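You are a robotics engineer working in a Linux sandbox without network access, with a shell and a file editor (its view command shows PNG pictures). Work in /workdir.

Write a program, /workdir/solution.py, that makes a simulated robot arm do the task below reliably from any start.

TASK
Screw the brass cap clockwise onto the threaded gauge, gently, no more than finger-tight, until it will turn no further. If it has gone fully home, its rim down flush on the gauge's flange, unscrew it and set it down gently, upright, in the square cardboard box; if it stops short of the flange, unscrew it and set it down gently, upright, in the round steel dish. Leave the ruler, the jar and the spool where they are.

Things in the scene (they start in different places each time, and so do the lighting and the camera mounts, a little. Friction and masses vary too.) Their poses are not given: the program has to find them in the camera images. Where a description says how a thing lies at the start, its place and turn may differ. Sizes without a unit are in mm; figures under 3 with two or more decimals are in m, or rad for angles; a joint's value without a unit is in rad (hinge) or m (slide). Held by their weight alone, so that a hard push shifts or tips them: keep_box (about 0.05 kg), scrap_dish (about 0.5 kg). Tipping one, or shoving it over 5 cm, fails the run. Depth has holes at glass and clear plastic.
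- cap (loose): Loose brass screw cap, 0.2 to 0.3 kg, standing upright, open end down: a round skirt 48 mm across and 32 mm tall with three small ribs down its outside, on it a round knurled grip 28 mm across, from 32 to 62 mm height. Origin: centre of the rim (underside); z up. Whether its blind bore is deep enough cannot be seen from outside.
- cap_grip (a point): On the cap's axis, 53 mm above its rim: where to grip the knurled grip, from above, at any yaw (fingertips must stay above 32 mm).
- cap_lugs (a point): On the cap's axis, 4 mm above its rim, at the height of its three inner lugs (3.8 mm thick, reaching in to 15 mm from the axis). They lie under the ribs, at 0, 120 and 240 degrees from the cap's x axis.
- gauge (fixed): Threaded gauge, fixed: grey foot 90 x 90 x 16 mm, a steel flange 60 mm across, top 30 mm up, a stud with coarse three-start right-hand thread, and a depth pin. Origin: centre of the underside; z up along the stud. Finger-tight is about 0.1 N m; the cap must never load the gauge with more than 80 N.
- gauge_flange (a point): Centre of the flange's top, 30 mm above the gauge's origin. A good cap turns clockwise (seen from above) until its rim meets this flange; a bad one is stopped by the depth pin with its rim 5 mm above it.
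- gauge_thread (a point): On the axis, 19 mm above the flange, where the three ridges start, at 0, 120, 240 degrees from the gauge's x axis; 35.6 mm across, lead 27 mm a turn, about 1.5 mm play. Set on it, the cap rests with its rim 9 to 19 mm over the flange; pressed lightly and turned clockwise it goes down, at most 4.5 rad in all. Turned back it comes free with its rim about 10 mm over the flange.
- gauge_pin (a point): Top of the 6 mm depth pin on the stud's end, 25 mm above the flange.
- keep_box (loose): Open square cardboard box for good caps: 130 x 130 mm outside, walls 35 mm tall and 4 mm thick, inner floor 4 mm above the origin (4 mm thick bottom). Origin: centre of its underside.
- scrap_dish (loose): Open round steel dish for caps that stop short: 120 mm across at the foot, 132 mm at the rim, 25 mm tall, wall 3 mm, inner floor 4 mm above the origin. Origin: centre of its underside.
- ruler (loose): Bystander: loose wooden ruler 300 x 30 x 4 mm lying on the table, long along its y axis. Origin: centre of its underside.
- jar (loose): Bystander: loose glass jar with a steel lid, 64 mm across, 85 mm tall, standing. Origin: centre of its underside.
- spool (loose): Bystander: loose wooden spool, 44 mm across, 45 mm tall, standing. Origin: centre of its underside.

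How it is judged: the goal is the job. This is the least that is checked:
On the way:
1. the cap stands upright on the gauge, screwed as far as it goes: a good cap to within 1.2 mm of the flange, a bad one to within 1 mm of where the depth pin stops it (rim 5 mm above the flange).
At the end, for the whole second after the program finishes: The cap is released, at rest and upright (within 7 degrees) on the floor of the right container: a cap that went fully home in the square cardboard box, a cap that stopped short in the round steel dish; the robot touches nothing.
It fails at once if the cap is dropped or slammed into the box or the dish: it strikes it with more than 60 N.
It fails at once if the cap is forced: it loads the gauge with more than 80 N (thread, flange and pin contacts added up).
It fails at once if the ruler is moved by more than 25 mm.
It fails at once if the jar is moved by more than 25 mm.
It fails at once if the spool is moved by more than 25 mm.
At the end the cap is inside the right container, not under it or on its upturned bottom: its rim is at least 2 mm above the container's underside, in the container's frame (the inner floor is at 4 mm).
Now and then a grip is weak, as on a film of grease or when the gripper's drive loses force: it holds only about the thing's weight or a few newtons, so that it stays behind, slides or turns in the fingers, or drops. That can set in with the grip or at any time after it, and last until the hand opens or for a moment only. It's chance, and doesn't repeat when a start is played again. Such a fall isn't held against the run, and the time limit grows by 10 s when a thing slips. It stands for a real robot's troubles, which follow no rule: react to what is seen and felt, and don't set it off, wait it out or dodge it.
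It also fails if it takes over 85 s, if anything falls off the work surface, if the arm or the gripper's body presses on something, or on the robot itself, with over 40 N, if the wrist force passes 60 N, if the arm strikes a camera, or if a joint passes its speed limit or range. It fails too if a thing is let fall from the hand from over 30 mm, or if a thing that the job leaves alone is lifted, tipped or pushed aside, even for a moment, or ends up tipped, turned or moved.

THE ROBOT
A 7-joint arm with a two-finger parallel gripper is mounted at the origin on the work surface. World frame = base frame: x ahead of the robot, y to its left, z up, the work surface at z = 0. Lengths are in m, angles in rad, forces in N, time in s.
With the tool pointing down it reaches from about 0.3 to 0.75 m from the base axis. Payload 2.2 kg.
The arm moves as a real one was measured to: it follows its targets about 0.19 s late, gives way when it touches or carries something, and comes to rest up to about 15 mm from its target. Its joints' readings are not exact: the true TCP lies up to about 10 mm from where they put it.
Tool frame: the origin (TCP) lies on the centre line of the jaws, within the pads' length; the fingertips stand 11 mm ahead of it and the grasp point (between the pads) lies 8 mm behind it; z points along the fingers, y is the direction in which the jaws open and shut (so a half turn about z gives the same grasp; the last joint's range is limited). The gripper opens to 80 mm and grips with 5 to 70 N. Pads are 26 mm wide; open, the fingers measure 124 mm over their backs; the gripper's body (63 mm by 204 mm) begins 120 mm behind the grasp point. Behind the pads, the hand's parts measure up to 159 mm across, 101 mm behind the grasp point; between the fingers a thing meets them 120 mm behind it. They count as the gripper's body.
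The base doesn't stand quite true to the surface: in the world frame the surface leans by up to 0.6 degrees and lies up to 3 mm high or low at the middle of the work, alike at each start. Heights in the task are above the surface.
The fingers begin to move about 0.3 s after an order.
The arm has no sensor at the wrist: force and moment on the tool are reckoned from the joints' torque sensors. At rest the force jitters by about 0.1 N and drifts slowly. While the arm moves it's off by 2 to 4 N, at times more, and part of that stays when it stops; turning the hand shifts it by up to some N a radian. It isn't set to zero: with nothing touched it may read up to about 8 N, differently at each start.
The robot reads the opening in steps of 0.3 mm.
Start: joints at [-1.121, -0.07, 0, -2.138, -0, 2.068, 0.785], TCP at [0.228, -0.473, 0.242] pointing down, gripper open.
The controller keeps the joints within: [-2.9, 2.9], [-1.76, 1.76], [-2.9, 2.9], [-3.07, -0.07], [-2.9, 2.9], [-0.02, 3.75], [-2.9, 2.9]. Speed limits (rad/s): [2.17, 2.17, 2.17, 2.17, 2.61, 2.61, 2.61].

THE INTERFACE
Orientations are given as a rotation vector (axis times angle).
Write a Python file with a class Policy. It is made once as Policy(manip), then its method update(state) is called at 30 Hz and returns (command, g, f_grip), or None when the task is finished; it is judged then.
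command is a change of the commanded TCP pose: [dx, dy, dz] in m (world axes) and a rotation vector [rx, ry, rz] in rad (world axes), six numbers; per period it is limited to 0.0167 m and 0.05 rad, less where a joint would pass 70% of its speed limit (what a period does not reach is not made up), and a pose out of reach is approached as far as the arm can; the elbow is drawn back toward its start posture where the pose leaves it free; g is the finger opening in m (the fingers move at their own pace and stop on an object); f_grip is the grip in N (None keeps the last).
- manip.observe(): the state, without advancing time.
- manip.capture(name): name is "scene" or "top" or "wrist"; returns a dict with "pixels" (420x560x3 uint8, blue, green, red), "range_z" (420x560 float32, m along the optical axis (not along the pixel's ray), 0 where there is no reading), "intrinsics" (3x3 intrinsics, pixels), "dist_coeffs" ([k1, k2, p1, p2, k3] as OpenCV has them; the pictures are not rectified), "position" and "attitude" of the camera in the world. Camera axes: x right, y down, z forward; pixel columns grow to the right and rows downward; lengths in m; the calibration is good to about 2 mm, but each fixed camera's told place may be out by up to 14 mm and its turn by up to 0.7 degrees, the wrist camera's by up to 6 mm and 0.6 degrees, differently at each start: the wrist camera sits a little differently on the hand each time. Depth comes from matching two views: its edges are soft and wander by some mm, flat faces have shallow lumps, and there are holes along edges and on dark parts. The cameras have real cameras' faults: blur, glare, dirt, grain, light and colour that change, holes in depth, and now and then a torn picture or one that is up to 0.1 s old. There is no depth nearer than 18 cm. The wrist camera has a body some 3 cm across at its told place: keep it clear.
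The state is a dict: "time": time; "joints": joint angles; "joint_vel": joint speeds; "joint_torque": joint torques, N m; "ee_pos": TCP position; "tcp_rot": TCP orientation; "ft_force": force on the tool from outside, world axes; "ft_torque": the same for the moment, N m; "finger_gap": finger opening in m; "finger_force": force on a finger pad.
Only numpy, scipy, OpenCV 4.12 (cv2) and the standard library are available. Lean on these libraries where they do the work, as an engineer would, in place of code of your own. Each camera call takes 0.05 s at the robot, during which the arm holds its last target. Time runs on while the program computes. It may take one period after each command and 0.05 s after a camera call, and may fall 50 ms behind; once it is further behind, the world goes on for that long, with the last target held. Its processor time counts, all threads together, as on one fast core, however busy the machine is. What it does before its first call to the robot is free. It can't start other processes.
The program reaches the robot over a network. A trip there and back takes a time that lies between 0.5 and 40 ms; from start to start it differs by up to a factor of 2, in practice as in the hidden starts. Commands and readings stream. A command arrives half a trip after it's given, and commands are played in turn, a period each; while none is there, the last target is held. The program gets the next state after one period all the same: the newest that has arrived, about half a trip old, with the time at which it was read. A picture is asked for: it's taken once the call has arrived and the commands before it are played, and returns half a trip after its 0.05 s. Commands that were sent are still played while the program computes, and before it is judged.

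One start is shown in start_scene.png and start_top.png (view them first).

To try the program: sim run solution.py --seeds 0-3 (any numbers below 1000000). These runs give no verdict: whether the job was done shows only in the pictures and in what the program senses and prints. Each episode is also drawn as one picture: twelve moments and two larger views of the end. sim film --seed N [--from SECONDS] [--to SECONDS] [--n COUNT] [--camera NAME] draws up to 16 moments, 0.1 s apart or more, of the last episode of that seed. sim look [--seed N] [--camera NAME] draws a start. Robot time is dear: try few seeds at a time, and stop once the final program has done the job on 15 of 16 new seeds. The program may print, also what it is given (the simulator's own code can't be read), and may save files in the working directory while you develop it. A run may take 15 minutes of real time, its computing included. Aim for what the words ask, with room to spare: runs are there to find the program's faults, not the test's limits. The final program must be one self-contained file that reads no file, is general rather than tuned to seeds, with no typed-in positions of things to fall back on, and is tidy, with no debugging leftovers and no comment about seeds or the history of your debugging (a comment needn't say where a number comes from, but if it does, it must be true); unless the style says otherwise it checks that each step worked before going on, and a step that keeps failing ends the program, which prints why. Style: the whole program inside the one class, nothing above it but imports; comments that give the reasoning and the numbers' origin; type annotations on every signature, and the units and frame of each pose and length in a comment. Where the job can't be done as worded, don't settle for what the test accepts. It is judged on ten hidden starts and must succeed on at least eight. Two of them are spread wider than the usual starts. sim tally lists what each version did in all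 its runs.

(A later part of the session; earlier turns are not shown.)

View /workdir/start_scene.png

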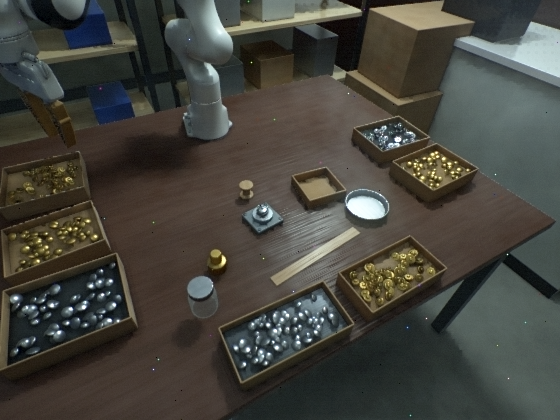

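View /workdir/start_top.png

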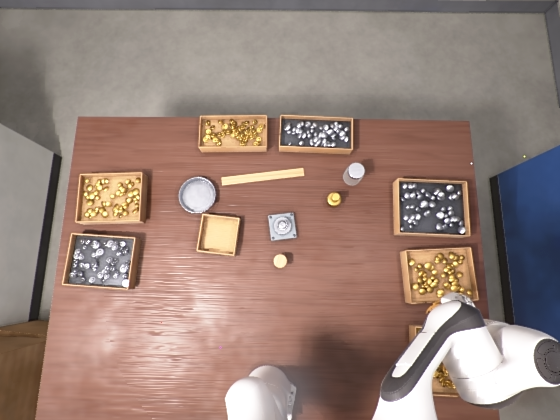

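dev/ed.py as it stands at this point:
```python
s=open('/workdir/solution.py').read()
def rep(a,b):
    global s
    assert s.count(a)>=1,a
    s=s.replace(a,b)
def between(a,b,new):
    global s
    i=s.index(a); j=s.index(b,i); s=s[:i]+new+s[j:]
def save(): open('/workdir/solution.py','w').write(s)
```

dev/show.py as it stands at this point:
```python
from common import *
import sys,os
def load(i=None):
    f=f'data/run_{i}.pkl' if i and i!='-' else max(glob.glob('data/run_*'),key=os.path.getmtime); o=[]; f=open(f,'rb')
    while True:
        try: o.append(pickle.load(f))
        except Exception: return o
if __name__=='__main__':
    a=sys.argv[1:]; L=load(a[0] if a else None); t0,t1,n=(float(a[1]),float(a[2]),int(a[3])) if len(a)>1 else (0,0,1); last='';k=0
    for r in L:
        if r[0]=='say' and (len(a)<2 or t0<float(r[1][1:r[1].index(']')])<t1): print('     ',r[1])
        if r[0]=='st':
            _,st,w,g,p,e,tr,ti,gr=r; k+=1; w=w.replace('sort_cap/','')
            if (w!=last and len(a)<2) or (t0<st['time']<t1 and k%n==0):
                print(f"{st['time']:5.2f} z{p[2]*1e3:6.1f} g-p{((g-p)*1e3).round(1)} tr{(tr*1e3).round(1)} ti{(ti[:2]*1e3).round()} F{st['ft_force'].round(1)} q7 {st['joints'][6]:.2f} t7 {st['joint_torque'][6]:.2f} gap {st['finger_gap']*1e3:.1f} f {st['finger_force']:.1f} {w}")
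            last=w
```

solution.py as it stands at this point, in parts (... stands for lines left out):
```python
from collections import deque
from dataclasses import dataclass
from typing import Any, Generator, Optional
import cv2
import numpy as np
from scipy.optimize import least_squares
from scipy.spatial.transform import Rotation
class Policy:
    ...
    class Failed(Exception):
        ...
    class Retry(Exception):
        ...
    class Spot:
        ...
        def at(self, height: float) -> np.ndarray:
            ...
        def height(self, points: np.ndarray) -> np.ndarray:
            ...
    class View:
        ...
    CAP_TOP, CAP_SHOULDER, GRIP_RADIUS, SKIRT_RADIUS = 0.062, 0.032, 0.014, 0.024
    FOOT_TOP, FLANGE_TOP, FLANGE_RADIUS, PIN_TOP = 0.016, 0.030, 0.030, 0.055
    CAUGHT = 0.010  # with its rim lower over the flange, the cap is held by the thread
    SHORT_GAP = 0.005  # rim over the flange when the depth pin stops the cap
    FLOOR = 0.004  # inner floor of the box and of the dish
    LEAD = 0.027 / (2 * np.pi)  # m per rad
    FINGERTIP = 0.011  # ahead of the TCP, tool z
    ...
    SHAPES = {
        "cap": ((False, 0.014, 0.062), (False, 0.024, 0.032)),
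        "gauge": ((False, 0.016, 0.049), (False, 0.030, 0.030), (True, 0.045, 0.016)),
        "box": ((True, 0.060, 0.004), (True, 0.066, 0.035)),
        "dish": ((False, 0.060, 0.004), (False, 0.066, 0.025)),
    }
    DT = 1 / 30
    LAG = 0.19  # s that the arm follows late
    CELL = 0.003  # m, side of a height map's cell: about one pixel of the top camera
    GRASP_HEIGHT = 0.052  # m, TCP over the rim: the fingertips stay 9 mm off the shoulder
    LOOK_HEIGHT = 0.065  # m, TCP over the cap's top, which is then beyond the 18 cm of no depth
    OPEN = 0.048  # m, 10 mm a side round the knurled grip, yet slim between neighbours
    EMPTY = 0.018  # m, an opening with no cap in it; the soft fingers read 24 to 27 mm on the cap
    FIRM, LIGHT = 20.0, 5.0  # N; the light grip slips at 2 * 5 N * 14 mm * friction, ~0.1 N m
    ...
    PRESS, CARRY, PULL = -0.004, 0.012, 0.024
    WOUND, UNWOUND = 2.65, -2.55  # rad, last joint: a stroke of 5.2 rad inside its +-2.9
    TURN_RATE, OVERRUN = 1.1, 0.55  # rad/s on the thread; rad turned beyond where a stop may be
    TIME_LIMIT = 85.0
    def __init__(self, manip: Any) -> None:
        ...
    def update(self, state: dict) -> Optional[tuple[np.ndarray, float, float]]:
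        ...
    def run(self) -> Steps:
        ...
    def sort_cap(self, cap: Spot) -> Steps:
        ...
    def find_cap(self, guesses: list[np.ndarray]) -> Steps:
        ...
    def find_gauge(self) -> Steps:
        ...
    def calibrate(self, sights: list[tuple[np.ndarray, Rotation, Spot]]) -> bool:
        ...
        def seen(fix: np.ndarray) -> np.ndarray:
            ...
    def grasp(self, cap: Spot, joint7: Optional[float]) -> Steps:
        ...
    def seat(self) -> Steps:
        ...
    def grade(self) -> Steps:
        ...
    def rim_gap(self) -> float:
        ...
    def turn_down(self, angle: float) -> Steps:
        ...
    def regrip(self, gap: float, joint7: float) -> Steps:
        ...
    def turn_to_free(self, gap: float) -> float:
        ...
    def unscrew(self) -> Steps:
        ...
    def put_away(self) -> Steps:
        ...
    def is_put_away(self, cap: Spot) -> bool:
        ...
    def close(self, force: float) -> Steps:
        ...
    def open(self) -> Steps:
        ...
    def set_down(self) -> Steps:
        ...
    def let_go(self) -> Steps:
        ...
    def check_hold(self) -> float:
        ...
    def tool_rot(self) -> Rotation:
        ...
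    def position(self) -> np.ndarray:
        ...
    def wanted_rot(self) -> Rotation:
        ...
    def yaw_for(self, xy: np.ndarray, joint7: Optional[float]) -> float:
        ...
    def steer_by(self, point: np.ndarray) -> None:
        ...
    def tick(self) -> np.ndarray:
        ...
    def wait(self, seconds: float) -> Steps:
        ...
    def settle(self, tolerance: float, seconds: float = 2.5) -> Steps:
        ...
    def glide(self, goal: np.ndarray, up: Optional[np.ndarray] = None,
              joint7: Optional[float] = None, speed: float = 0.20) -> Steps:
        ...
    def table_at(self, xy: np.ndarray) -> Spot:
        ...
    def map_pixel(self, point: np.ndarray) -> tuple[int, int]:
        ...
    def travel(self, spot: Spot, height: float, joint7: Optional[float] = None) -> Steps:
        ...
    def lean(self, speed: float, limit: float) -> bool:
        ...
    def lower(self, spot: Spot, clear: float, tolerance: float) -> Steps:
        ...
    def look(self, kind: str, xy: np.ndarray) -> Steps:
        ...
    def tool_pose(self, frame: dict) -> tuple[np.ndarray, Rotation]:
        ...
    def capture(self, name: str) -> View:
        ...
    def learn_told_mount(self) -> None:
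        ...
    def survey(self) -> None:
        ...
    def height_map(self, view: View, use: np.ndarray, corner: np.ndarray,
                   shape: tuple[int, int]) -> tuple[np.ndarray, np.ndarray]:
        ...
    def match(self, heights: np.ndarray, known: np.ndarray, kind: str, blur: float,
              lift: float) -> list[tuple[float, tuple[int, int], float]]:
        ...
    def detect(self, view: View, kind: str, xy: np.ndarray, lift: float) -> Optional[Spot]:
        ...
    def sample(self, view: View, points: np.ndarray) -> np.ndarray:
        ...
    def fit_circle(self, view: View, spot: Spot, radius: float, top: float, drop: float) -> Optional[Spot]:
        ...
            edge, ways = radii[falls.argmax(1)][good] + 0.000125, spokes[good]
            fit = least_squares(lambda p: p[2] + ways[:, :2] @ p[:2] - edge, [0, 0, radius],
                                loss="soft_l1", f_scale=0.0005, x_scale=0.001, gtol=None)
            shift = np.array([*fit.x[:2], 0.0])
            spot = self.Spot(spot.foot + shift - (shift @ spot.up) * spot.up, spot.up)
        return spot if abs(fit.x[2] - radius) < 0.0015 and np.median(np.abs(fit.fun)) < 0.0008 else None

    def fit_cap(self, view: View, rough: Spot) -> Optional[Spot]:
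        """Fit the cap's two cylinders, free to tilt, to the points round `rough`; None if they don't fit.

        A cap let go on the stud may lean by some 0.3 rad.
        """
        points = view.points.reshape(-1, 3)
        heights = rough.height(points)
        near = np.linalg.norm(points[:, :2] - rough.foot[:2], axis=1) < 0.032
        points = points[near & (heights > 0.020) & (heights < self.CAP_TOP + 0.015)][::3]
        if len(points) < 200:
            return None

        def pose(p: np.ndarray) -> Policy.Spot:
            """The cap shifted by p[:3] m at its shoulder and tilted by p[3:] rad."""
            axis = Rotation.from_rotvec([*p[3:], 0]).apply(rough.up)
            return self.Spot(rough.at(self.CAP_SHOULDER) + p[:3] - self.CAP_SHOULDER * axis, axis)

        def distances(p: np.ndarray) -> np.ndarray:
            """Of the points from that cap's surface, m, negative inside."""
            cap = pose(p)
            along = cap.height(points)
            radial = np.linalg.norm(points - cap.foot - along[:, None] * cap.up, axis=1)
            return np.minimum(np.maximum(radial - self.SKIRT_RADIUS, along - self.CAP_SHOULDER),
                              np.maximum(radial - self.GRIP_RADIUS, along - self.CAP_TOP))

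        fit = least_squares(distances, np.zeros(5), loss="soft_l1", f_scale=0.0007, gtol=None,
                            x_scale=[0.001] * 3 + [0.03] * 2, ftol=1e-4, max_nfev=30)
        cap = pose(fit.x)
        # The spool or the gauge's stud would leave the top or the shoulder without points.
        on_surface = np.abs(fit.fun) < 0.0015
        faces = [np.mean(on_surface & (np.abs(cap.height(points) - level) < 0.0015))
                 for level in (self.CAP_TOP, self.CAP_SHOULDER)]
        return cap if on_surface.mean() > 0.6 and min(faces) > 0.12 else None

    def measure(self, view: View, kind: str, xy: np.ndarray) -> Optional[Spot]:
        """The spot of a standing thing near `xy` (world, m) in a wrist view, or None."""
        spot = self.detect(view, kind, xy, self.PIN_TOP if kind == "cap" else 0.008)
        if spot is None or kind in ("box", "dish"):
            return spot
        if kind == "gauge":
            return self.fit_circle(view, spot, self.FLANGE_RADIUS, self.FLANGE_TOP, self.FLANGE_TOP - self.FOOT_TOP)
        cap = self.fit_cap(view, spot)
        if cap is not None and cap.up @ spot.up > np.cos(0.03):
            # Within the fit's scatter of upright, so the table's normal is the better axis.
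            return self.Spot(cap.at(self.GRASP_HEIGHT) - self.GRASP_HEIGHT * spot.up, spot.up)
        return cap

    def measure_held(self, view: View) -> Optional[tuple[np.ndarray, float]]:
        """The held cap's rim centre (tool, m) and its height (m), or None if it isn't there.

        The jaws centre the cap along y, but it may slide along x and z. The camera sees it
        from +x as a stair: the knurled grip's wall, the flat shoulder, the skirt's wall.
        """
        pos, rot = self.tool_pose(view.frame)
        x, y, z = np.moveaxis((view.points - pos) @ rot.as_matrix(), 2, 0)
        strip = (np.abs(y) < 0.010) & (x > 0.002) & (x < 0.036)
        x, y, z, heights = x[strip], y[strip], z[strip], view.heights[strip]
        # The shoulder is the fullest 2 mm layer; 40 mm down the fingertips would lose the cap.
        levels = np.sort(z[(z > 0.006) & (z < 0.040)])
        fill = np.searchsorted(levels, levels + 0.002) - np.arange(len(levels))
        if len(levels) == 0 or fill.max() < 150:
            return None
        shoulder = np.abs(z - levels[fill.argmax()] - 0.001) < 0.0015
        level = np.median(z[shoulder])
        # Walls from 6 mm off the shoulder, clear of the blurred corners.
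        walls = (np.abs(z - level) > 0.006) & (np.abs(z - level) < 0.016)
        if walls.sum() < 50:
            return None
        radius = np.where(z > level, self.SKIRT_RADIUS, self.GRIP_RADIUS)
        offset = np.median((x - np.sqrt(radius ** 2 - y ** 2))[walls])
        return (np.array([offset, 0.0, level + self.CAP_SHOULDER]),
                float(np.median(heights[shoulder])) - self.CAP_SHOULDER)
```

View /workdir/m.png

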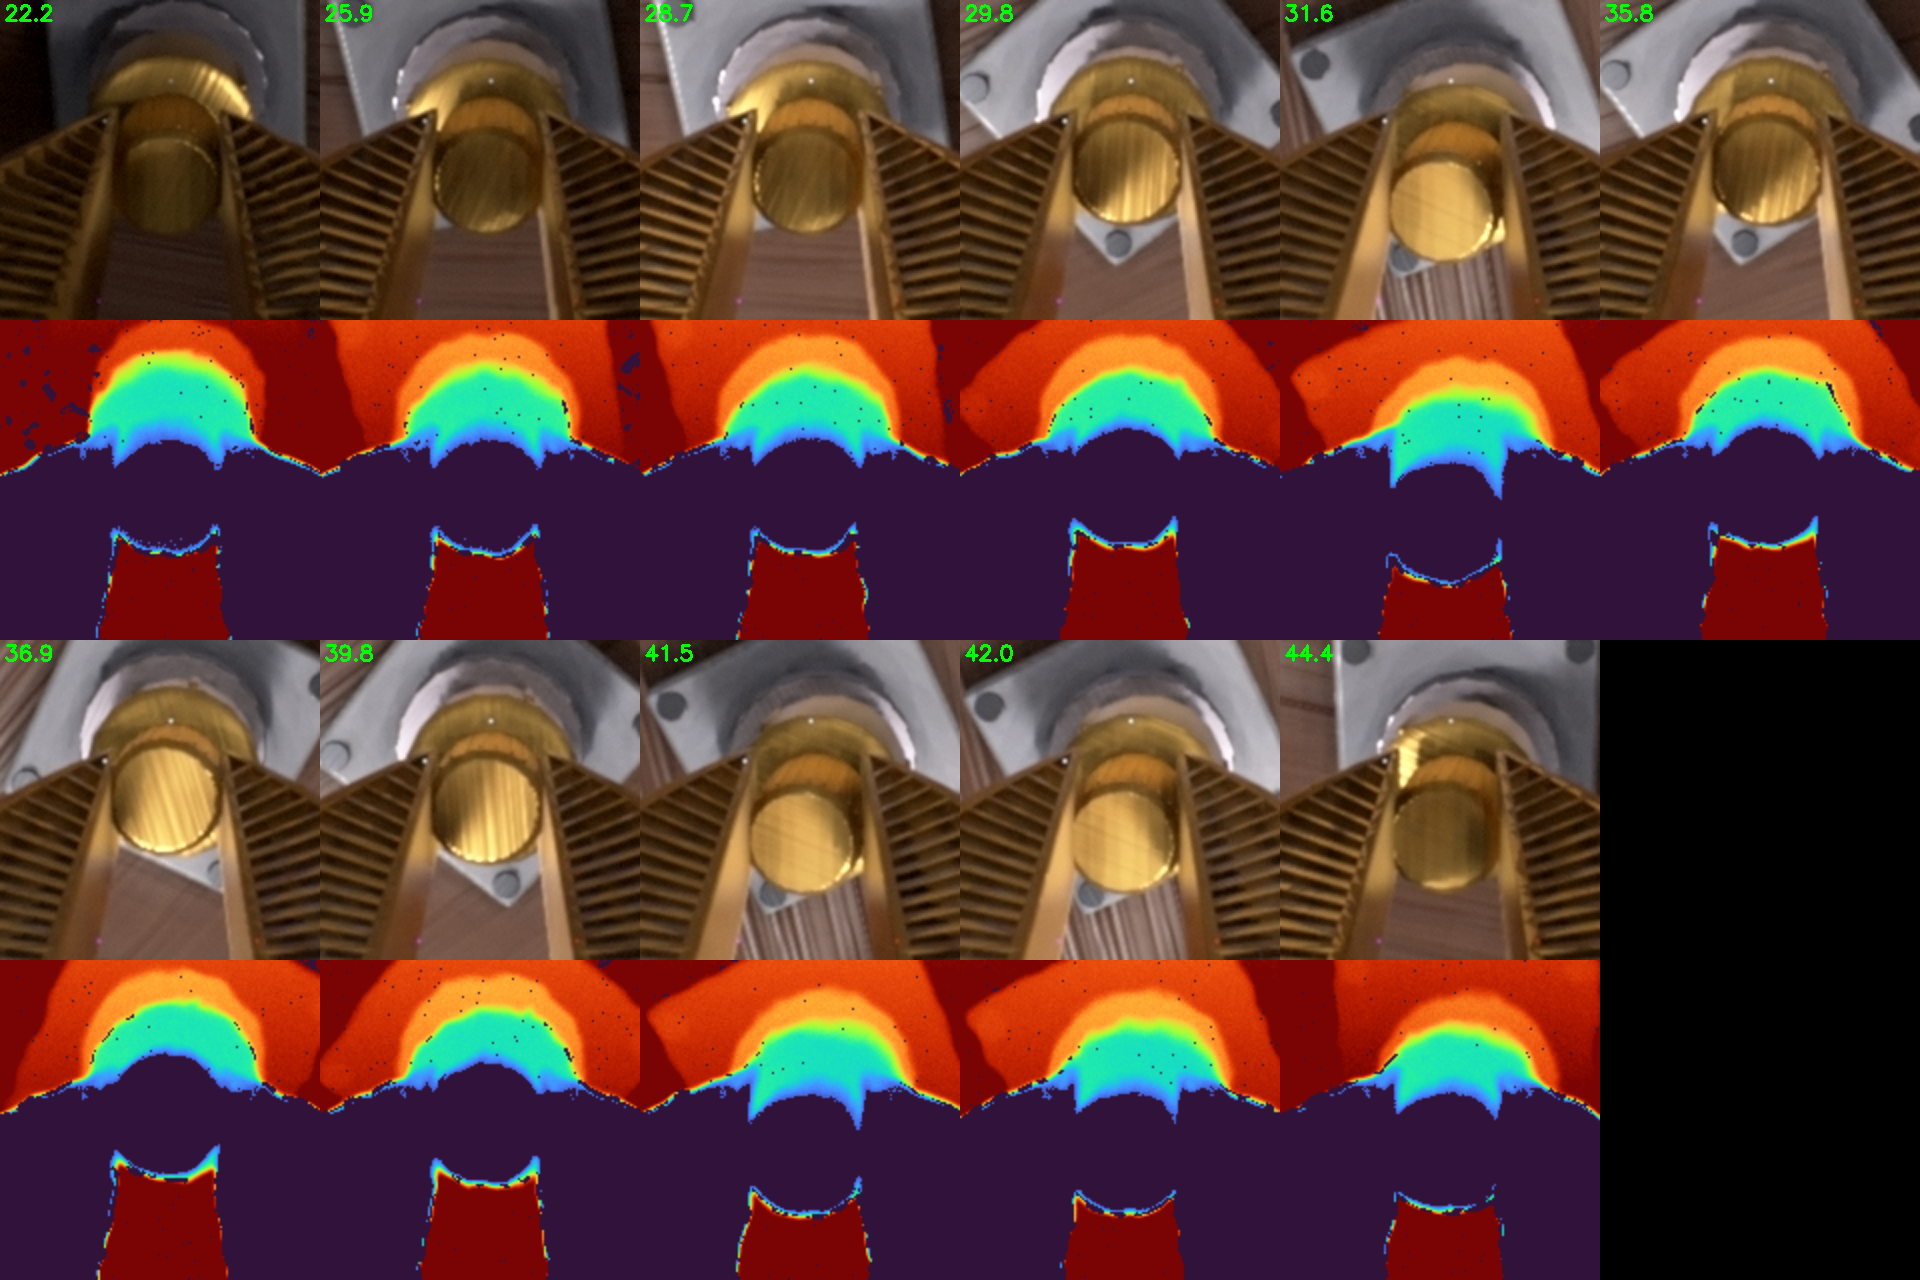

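```bash
cd /workdir; cat > dev/e4.py <<'E'
from ed import *
import ed
between("    def fit_cap","        if len(points) < 200:",'''    def fit_cap(self, points: np.ndarray, rough: Spot, faces: tuple[float, ...]) -> Optional[Spot]:
        """Fit the cap's two cylinders, free to tilt, to those `points` (world, m) that lie round `rough`.

        The cap rocks on the depth pin, and let go on the stud it may lean by 0.35 rad. Returns
        None if it doesn't fit, or if a flat face at one of the heights `faces` (m) has no points.
        """
        heights = rough.height(points)
        near = np.linalg.norm(points[:, :2] - rough.foot[:2], axis=1) < 0.032
        points = points[near & (heights > 0.016) & (heights < self.CAP_TOP + 0.015)][::3]
''')
between("        # The spool or the gauge's stud","    def measure(self",'''        on_surface = np.abs(fit.fun) < 0.0015
        shares = [np.mean(on_surface & (np.abs(cap.height(points) - level) < 0.0015)) for level in faces]
        return cap if on_surface.mean() > 0.6 and min(shares) > 0.12 else None

''')
rep("        cap = self.fit_cap(view, spot)\n","        # Only the cap has both faces; the spool and the gauge's stud have not.\n        cap = self.fit_cap(view.points.reshape(-1, 3), spot, (self.CAP_TOP, self.CAP_SHOULDER))\n")
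ed.s=ed.s[:ed.s.index("    def measure_held")]+'''    def measure_held(self, view: View) -> Optional[tuple[np.ndarray, float]]:
        """The held cap's rim centre (tool, m) and its height (m), or None if it isn't there.

        The jaws centre the cap along y, but it may slide along x and z and swing about y.
        The camera sees it from +x as a stair: knurled grip, flat shoulder, skirt.
        """
        pos, rot = self.tool_pose(view.frame)
        points = view.points.reshape(-1, 3)
        x, y, z = ((points - pos) @ rot.as_matrix()).T
        # The shoulder is the fullest 2 mm layer; 40 mm down the fingertips would lose the cap.
        levels = np.sort(z[(np.abs(y) < 0.010) & (x > 0.002) & (x < 0.036) & (z > 0.006) & (z < 0.040)])
        fill = np.searchsorted(levels, levels + 0.002) - np.arange(len(levels))
        if len(levels) == 0 or fill.max() < 150:
            return None
        rim = [0.0, 0.0, levels[fill.argmax()] + 0.001 + self.CAP_SHOULDER]
        # In front of the axis and between or below the fingers; higher up the depth gives out.
        clear = (x > 0) & (z > 0.002) & ((np.abs(y) < 0.010) | (x > 0.015))
        cap = self.fit_cap(points[clear], self.Spot(pos + rot.apply(rim), -rot.apply([0, 0, 1])),
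                           (self.CAP_SHOULDER,))
        if cap is None:
            return None
        return rot.inv().apply(cap.foot - pos) * [1, 0, 1], float(view.table.height(cap.foot))
'''
save()
E
python3 dev/e4.py
cat > dev/prof2.py <<'E'
from show import *
import time
sys.path.insert(0,'.')
from solution import Policy
for id in sys.argv[1:]:
  L=load(id); st=[r for r in L if r[0]=='st'][0][1]; print(id)
  caps=[(r,L[i+1]) for i,r in enumerate(L[:-1]) if r[0]=='cap' and L[i+1][0]=='say' and 'hold' in L[i+1][1]]
  class M:
    def observe(s): return st
    def capture(s,n): return s.f
  m=M(); p=Policy(m); p.told_mount=(np.array([.0705,.0053,-.1745]),R.from_euler('xyz',[-0.2437,-0.0008,1.5708])); of=p.fit_cap; C=[0]
  def fc(*a): C[0]=of(*a); return C[0]
  p.fit_cap=fc; last=''
  for r,say in caps:
    m.f=r[3]; pos,rot=p.tool_pose(r[3]); p.mount=(rot.inv().apply(r[4]-pos),rot.inv()*R.from_matrix(r[5])); v=p.capture('wrist')
    o=p.measure_held(v)
    if say[1][:5]!=last: print('\n'+say[1],end=' '); last=say[1][:5]
    print('|',None if o is None else f'x {o[0][0]*1e3:.1f} h {o[1]*1e3:.1f} t {rot.inv().apply(C[0].up)[:2].round(2)}',end=' ')
E
python3 dev/prof2.py 2246535914 5938693716 7731899808
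```

```text
2246535914

[14.1] hold [0.0004 0.     0.0527] 0.0003 | x -1.0 h 0.7 t [ 0.04 -0.01] 
[17.8] hold [0.0003 0.     0.0528] 0.0747 | x -0.7 h 75.1 t [ 0.02 -0.  ] 
[22.2] hold [0.0011 0.     0.0518] 0.047 | x 1.9 h 46.1 t [-0.03 -0.02] | x 1.4 h 46.4 t [-0.01 -0.01] | x 1.9 h 46.0 t [-0.02 -0.01] 
[25.9] hold [0.0001 0.     0.0531] 0.0347 | x -1.6 h 35.3 t [0.04 0.  ] | x -1.5 h 35.2 t [ 0.04 -0.01] | x -1.6 h 35.5 t [ 0.05 -0.01] 
[28.7] hold [-0.0001  0.      0.0528] 0.0344 | x -3.0 h 35.6 t [ 0.08 -0.  ] 
[29.8] hold [0.0014 0.     0.0539] 0.0331 | x -4.1 h 35.7 t [ 0.14 -0.01] | x -4.2 h 35.8 t [ 0.14 -0.01] | x -4.3 h 35.9 t [ 0.15 -0.01] 
[31.6] hold [-0.0058  0.      0.0499] 0.0341 | x -9.1 h 35.9 t [ 0.09 -0.1 ] | x -8.8 h 35.8 t [ 0.08 -0.11] | x -8.3 h 35.7 t [ 0.07 -0.11] 
[35.8] hold [0.0015 0.     0.0534] 0.0331 | x -4.0 h 35.7 t [ 0.14 -0.  ] 
[36.9] hold [0.0046 0.     0.0531] 0.0329 | x -1.6 h 35.8 t [ 0.16 -0.05] | x -1.7 h 35.8 t [ 0.16 -0.04] | x -2.0 h 36.2 t [ 0.18 -0.04] 
[39.8] hold [0.0028 0.     0.0519] 0.0332 | x -3.6 h 36.1 t [ 0.16 -0.02] 
[41.5] hold [-0.0038  0.      0.0502] 0.034 | x -6.0 h 35.5 t [ 0.07 -0.09] | x -6.1 h 35.7 t [ 0.07 -0.11] | x -5.8 h 35.4 t [ 0.06 -0.11] 
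[42.0] hold [-0.0035  0.      0.0501] 0.0341 | x -6.1 h 35.4 t [ 0.07 -0.09] | x -6.0 h 35.4 t [ 0.07 -0.09] | x -5.9 h 35.3 t [ 0.06 -0.08] 
[44.4] hold [-0.004  0.     0.051] 0.0395 | x -8.8 h 42.3 t [ 0.13 -0.06] | x -8.3 h 42.2 t [ 0.12 -0.07] | x -8.5 h 42.3 t [ 0.12 -0.07] 
[46.3] hold [-0.0039  0.      0.0507] 0.0569 | x -8.0 h 58.9 t [ 0.11 -0.06] 
[48.5] hold [-0.0039  0.      0.0508] 0.0686 | x -7.5 h 71.4 t [ 0.1  -0.06] 5938693716

[13.7] hold [0.0019 0.     0.0535] 0.0003 | x 0.6 h 0.7 t [ 0.04 -0.02] 
[18.4] hold [0.002  0.     0.0562] 0.0741 | x -0.0 h 74.8 t [ 0.05 -0.01] 
[22.3] hold [0.0025 0.     0.0555] 0.0407 | x 2.6 h 40.6 t [-0.01 -0.03] | x 2.5 h 40.7 t [ 0.   -0.01] | x 2.4 h 40.6 t [-0.   -0.02] 
[24.8] hold [0.0024 0.     0.0556] 0.0351 | x 2.1 h 35.2 t [0.01 0.03] | x 2.0 h 35.2 t [0.01 0.03] | x 1.9 h 35.2 t [0.01 0.03] 
[27.4] hold [-0.0006  0.      0.0524] 0.0348 | x -3.0 h 35.9 t [0.08 0.01] 
[28.5] hold [0.0033 0.     0.0526] 0.0339 | x -0.1 h 35.4 t [0.1  0.02] | x -0.3 h 35.4 t [0.1  0.02] | x -0.6 h 35.7 t [0.11 0.02] 
[31.3] hold [0.0005 0.     0.0525] 0.034 | x -3.4 h 35.8 t [ 0.11 -0.01] 
[32.4] hold [0.0035 0.     0.0518] 0.0334 | x -0.7 h 35.6 t [ 0.13 -0.03] | x -0.5 h 35.3 t [ 0.11 -0.03] | x -0.5 h 35.5 t [ 0.12 -0.02] 
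[41.1] hold [0.0013 0.     0.052 ] 0.0343 | x 0.2 h 35.6 t [0.03 0.01] 
[41.5] hold [0.0013 0.     0.052 ] 0.0343 | x 0.5 h 35.5 t [0.02 0.  ] | x 0.3 h 35.7 t [0.03 0.  ] | x 0.1 h 35.7 t [0.03 0.02] 
[43.9] hold [0.0011 0.     0.0627] 0.0394 | x 2.2 h 39.5 t [-0.03  0.04] | x 2.5 h 39.3 t [-0.04  0.03] | x 2.3 h 39.4 t [-0.04  0.02] 
[58.6] hold [0.0039 0.     0.052 ] 0.036 | x 3.4 h 37.6 t [ 0.01 -0.02] 
[58.9] hold [0.0038 0.     0.052 ] 0.0359 | x 3.4 h 37.5 t [ 0.01 -0.01] | x 3.3 h 37.6 t [ 0.01 -0.02] | x 3.3 h 37.6 t [ 0.01 -0.01] 
[60.9] hold [0.0038 0.     0.0524] 0.0434 | x 2.3 h 44.6 t [ 0.04 -0.01] 7731899808

[13.8] hold [0.0003 0.     0.0518] 0.0004 | x -0.9 h 0.7 t [ 0.03 -0.  ] 
[17.3] hold [0.0004 0.     0.0519] 0.0747 | x -0.3 h 74.7 t [0.02 0.01] 
[21.3] hold [0.0007 0.     0.0512] 0.0451 | x 1.5 h 44.7 t [-0.03  0.01] | x 1.0 h 44.9 t [-0.01  0.01] | x 1.0 h 44.9 t [-0.01 -0.01] 
[24.6] hold [0.0002 0.     0.0517] 0.0328 | x -0.3 h 32.7 t [ 0.01 -0.  ] | x -0.5 h 32.8 t [0.02 0.  ] | x -1.0 h 33.1 t [ 0.03 -0.  ] 
[26.4] hold [-0.0004  0.      0.0516] 0.0303 | x -1.4 h 30.7 t [0.03 0.02] | x -1.6 h 30.7 t [ 0.03 -0.  ] | x -1.1 h 30.5 t [0.02 0.  ] 
[27.0] hold [-0.0004  0.      0.0517] 0.0302 | x -1.1 h 30.4 t [ 0.02 -0.  ] | x -1.3 h 30.5 t [0.03 0.01] | x -1.0 h 30.4 t [0.02 0.01] 
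[30.2] hold [-0.0003  0.      0.0517] 0.0407 | x -1.3 h 41.2 t [0.03 0.02] | x -1.3 h 41.2 t [0.03 0.01] | x -1.0 h 41.1 t [ 0.02 -0.01] 
[42.8] hold [0.0031 0.     0.0516] 0.0391 | x 2.6 h 39.2 t [0.01 0.  ] 
[43.2] hold [0.0032 0.     0.0517] 0.039 | x 3.1 h 39.0 t [-0.   -0.01] | x 3.1 h 39.0 t [-0.01 -0.01] | x 2.9 h 39.1 t [-0.   -0.01] 
[44.6] hold [0.0033 0.     0.0514] 0.0423 | x 3.3 h 43.5 t [-0.01  0.  ] | x 3.3 h 43.5 t [-0.  0.] | x 3.2 h 43.6 t [ 0.   -0.01] 
[45.8] hold [0.0032 0.     0.0517] 0.0538 | x 2.8 h 54.9 t [ 0.   -0.01] 
[47.6] hold [0.0032 0.     0.0518] 0.0681 | x 2.3 h 68.5 t [ 0.02 -0.  ] 
[48.8] hold [0.0033 0.     0.0518] 0.0606 | x 2.8 h 60.3 t [ 0.01 -0.01]
```

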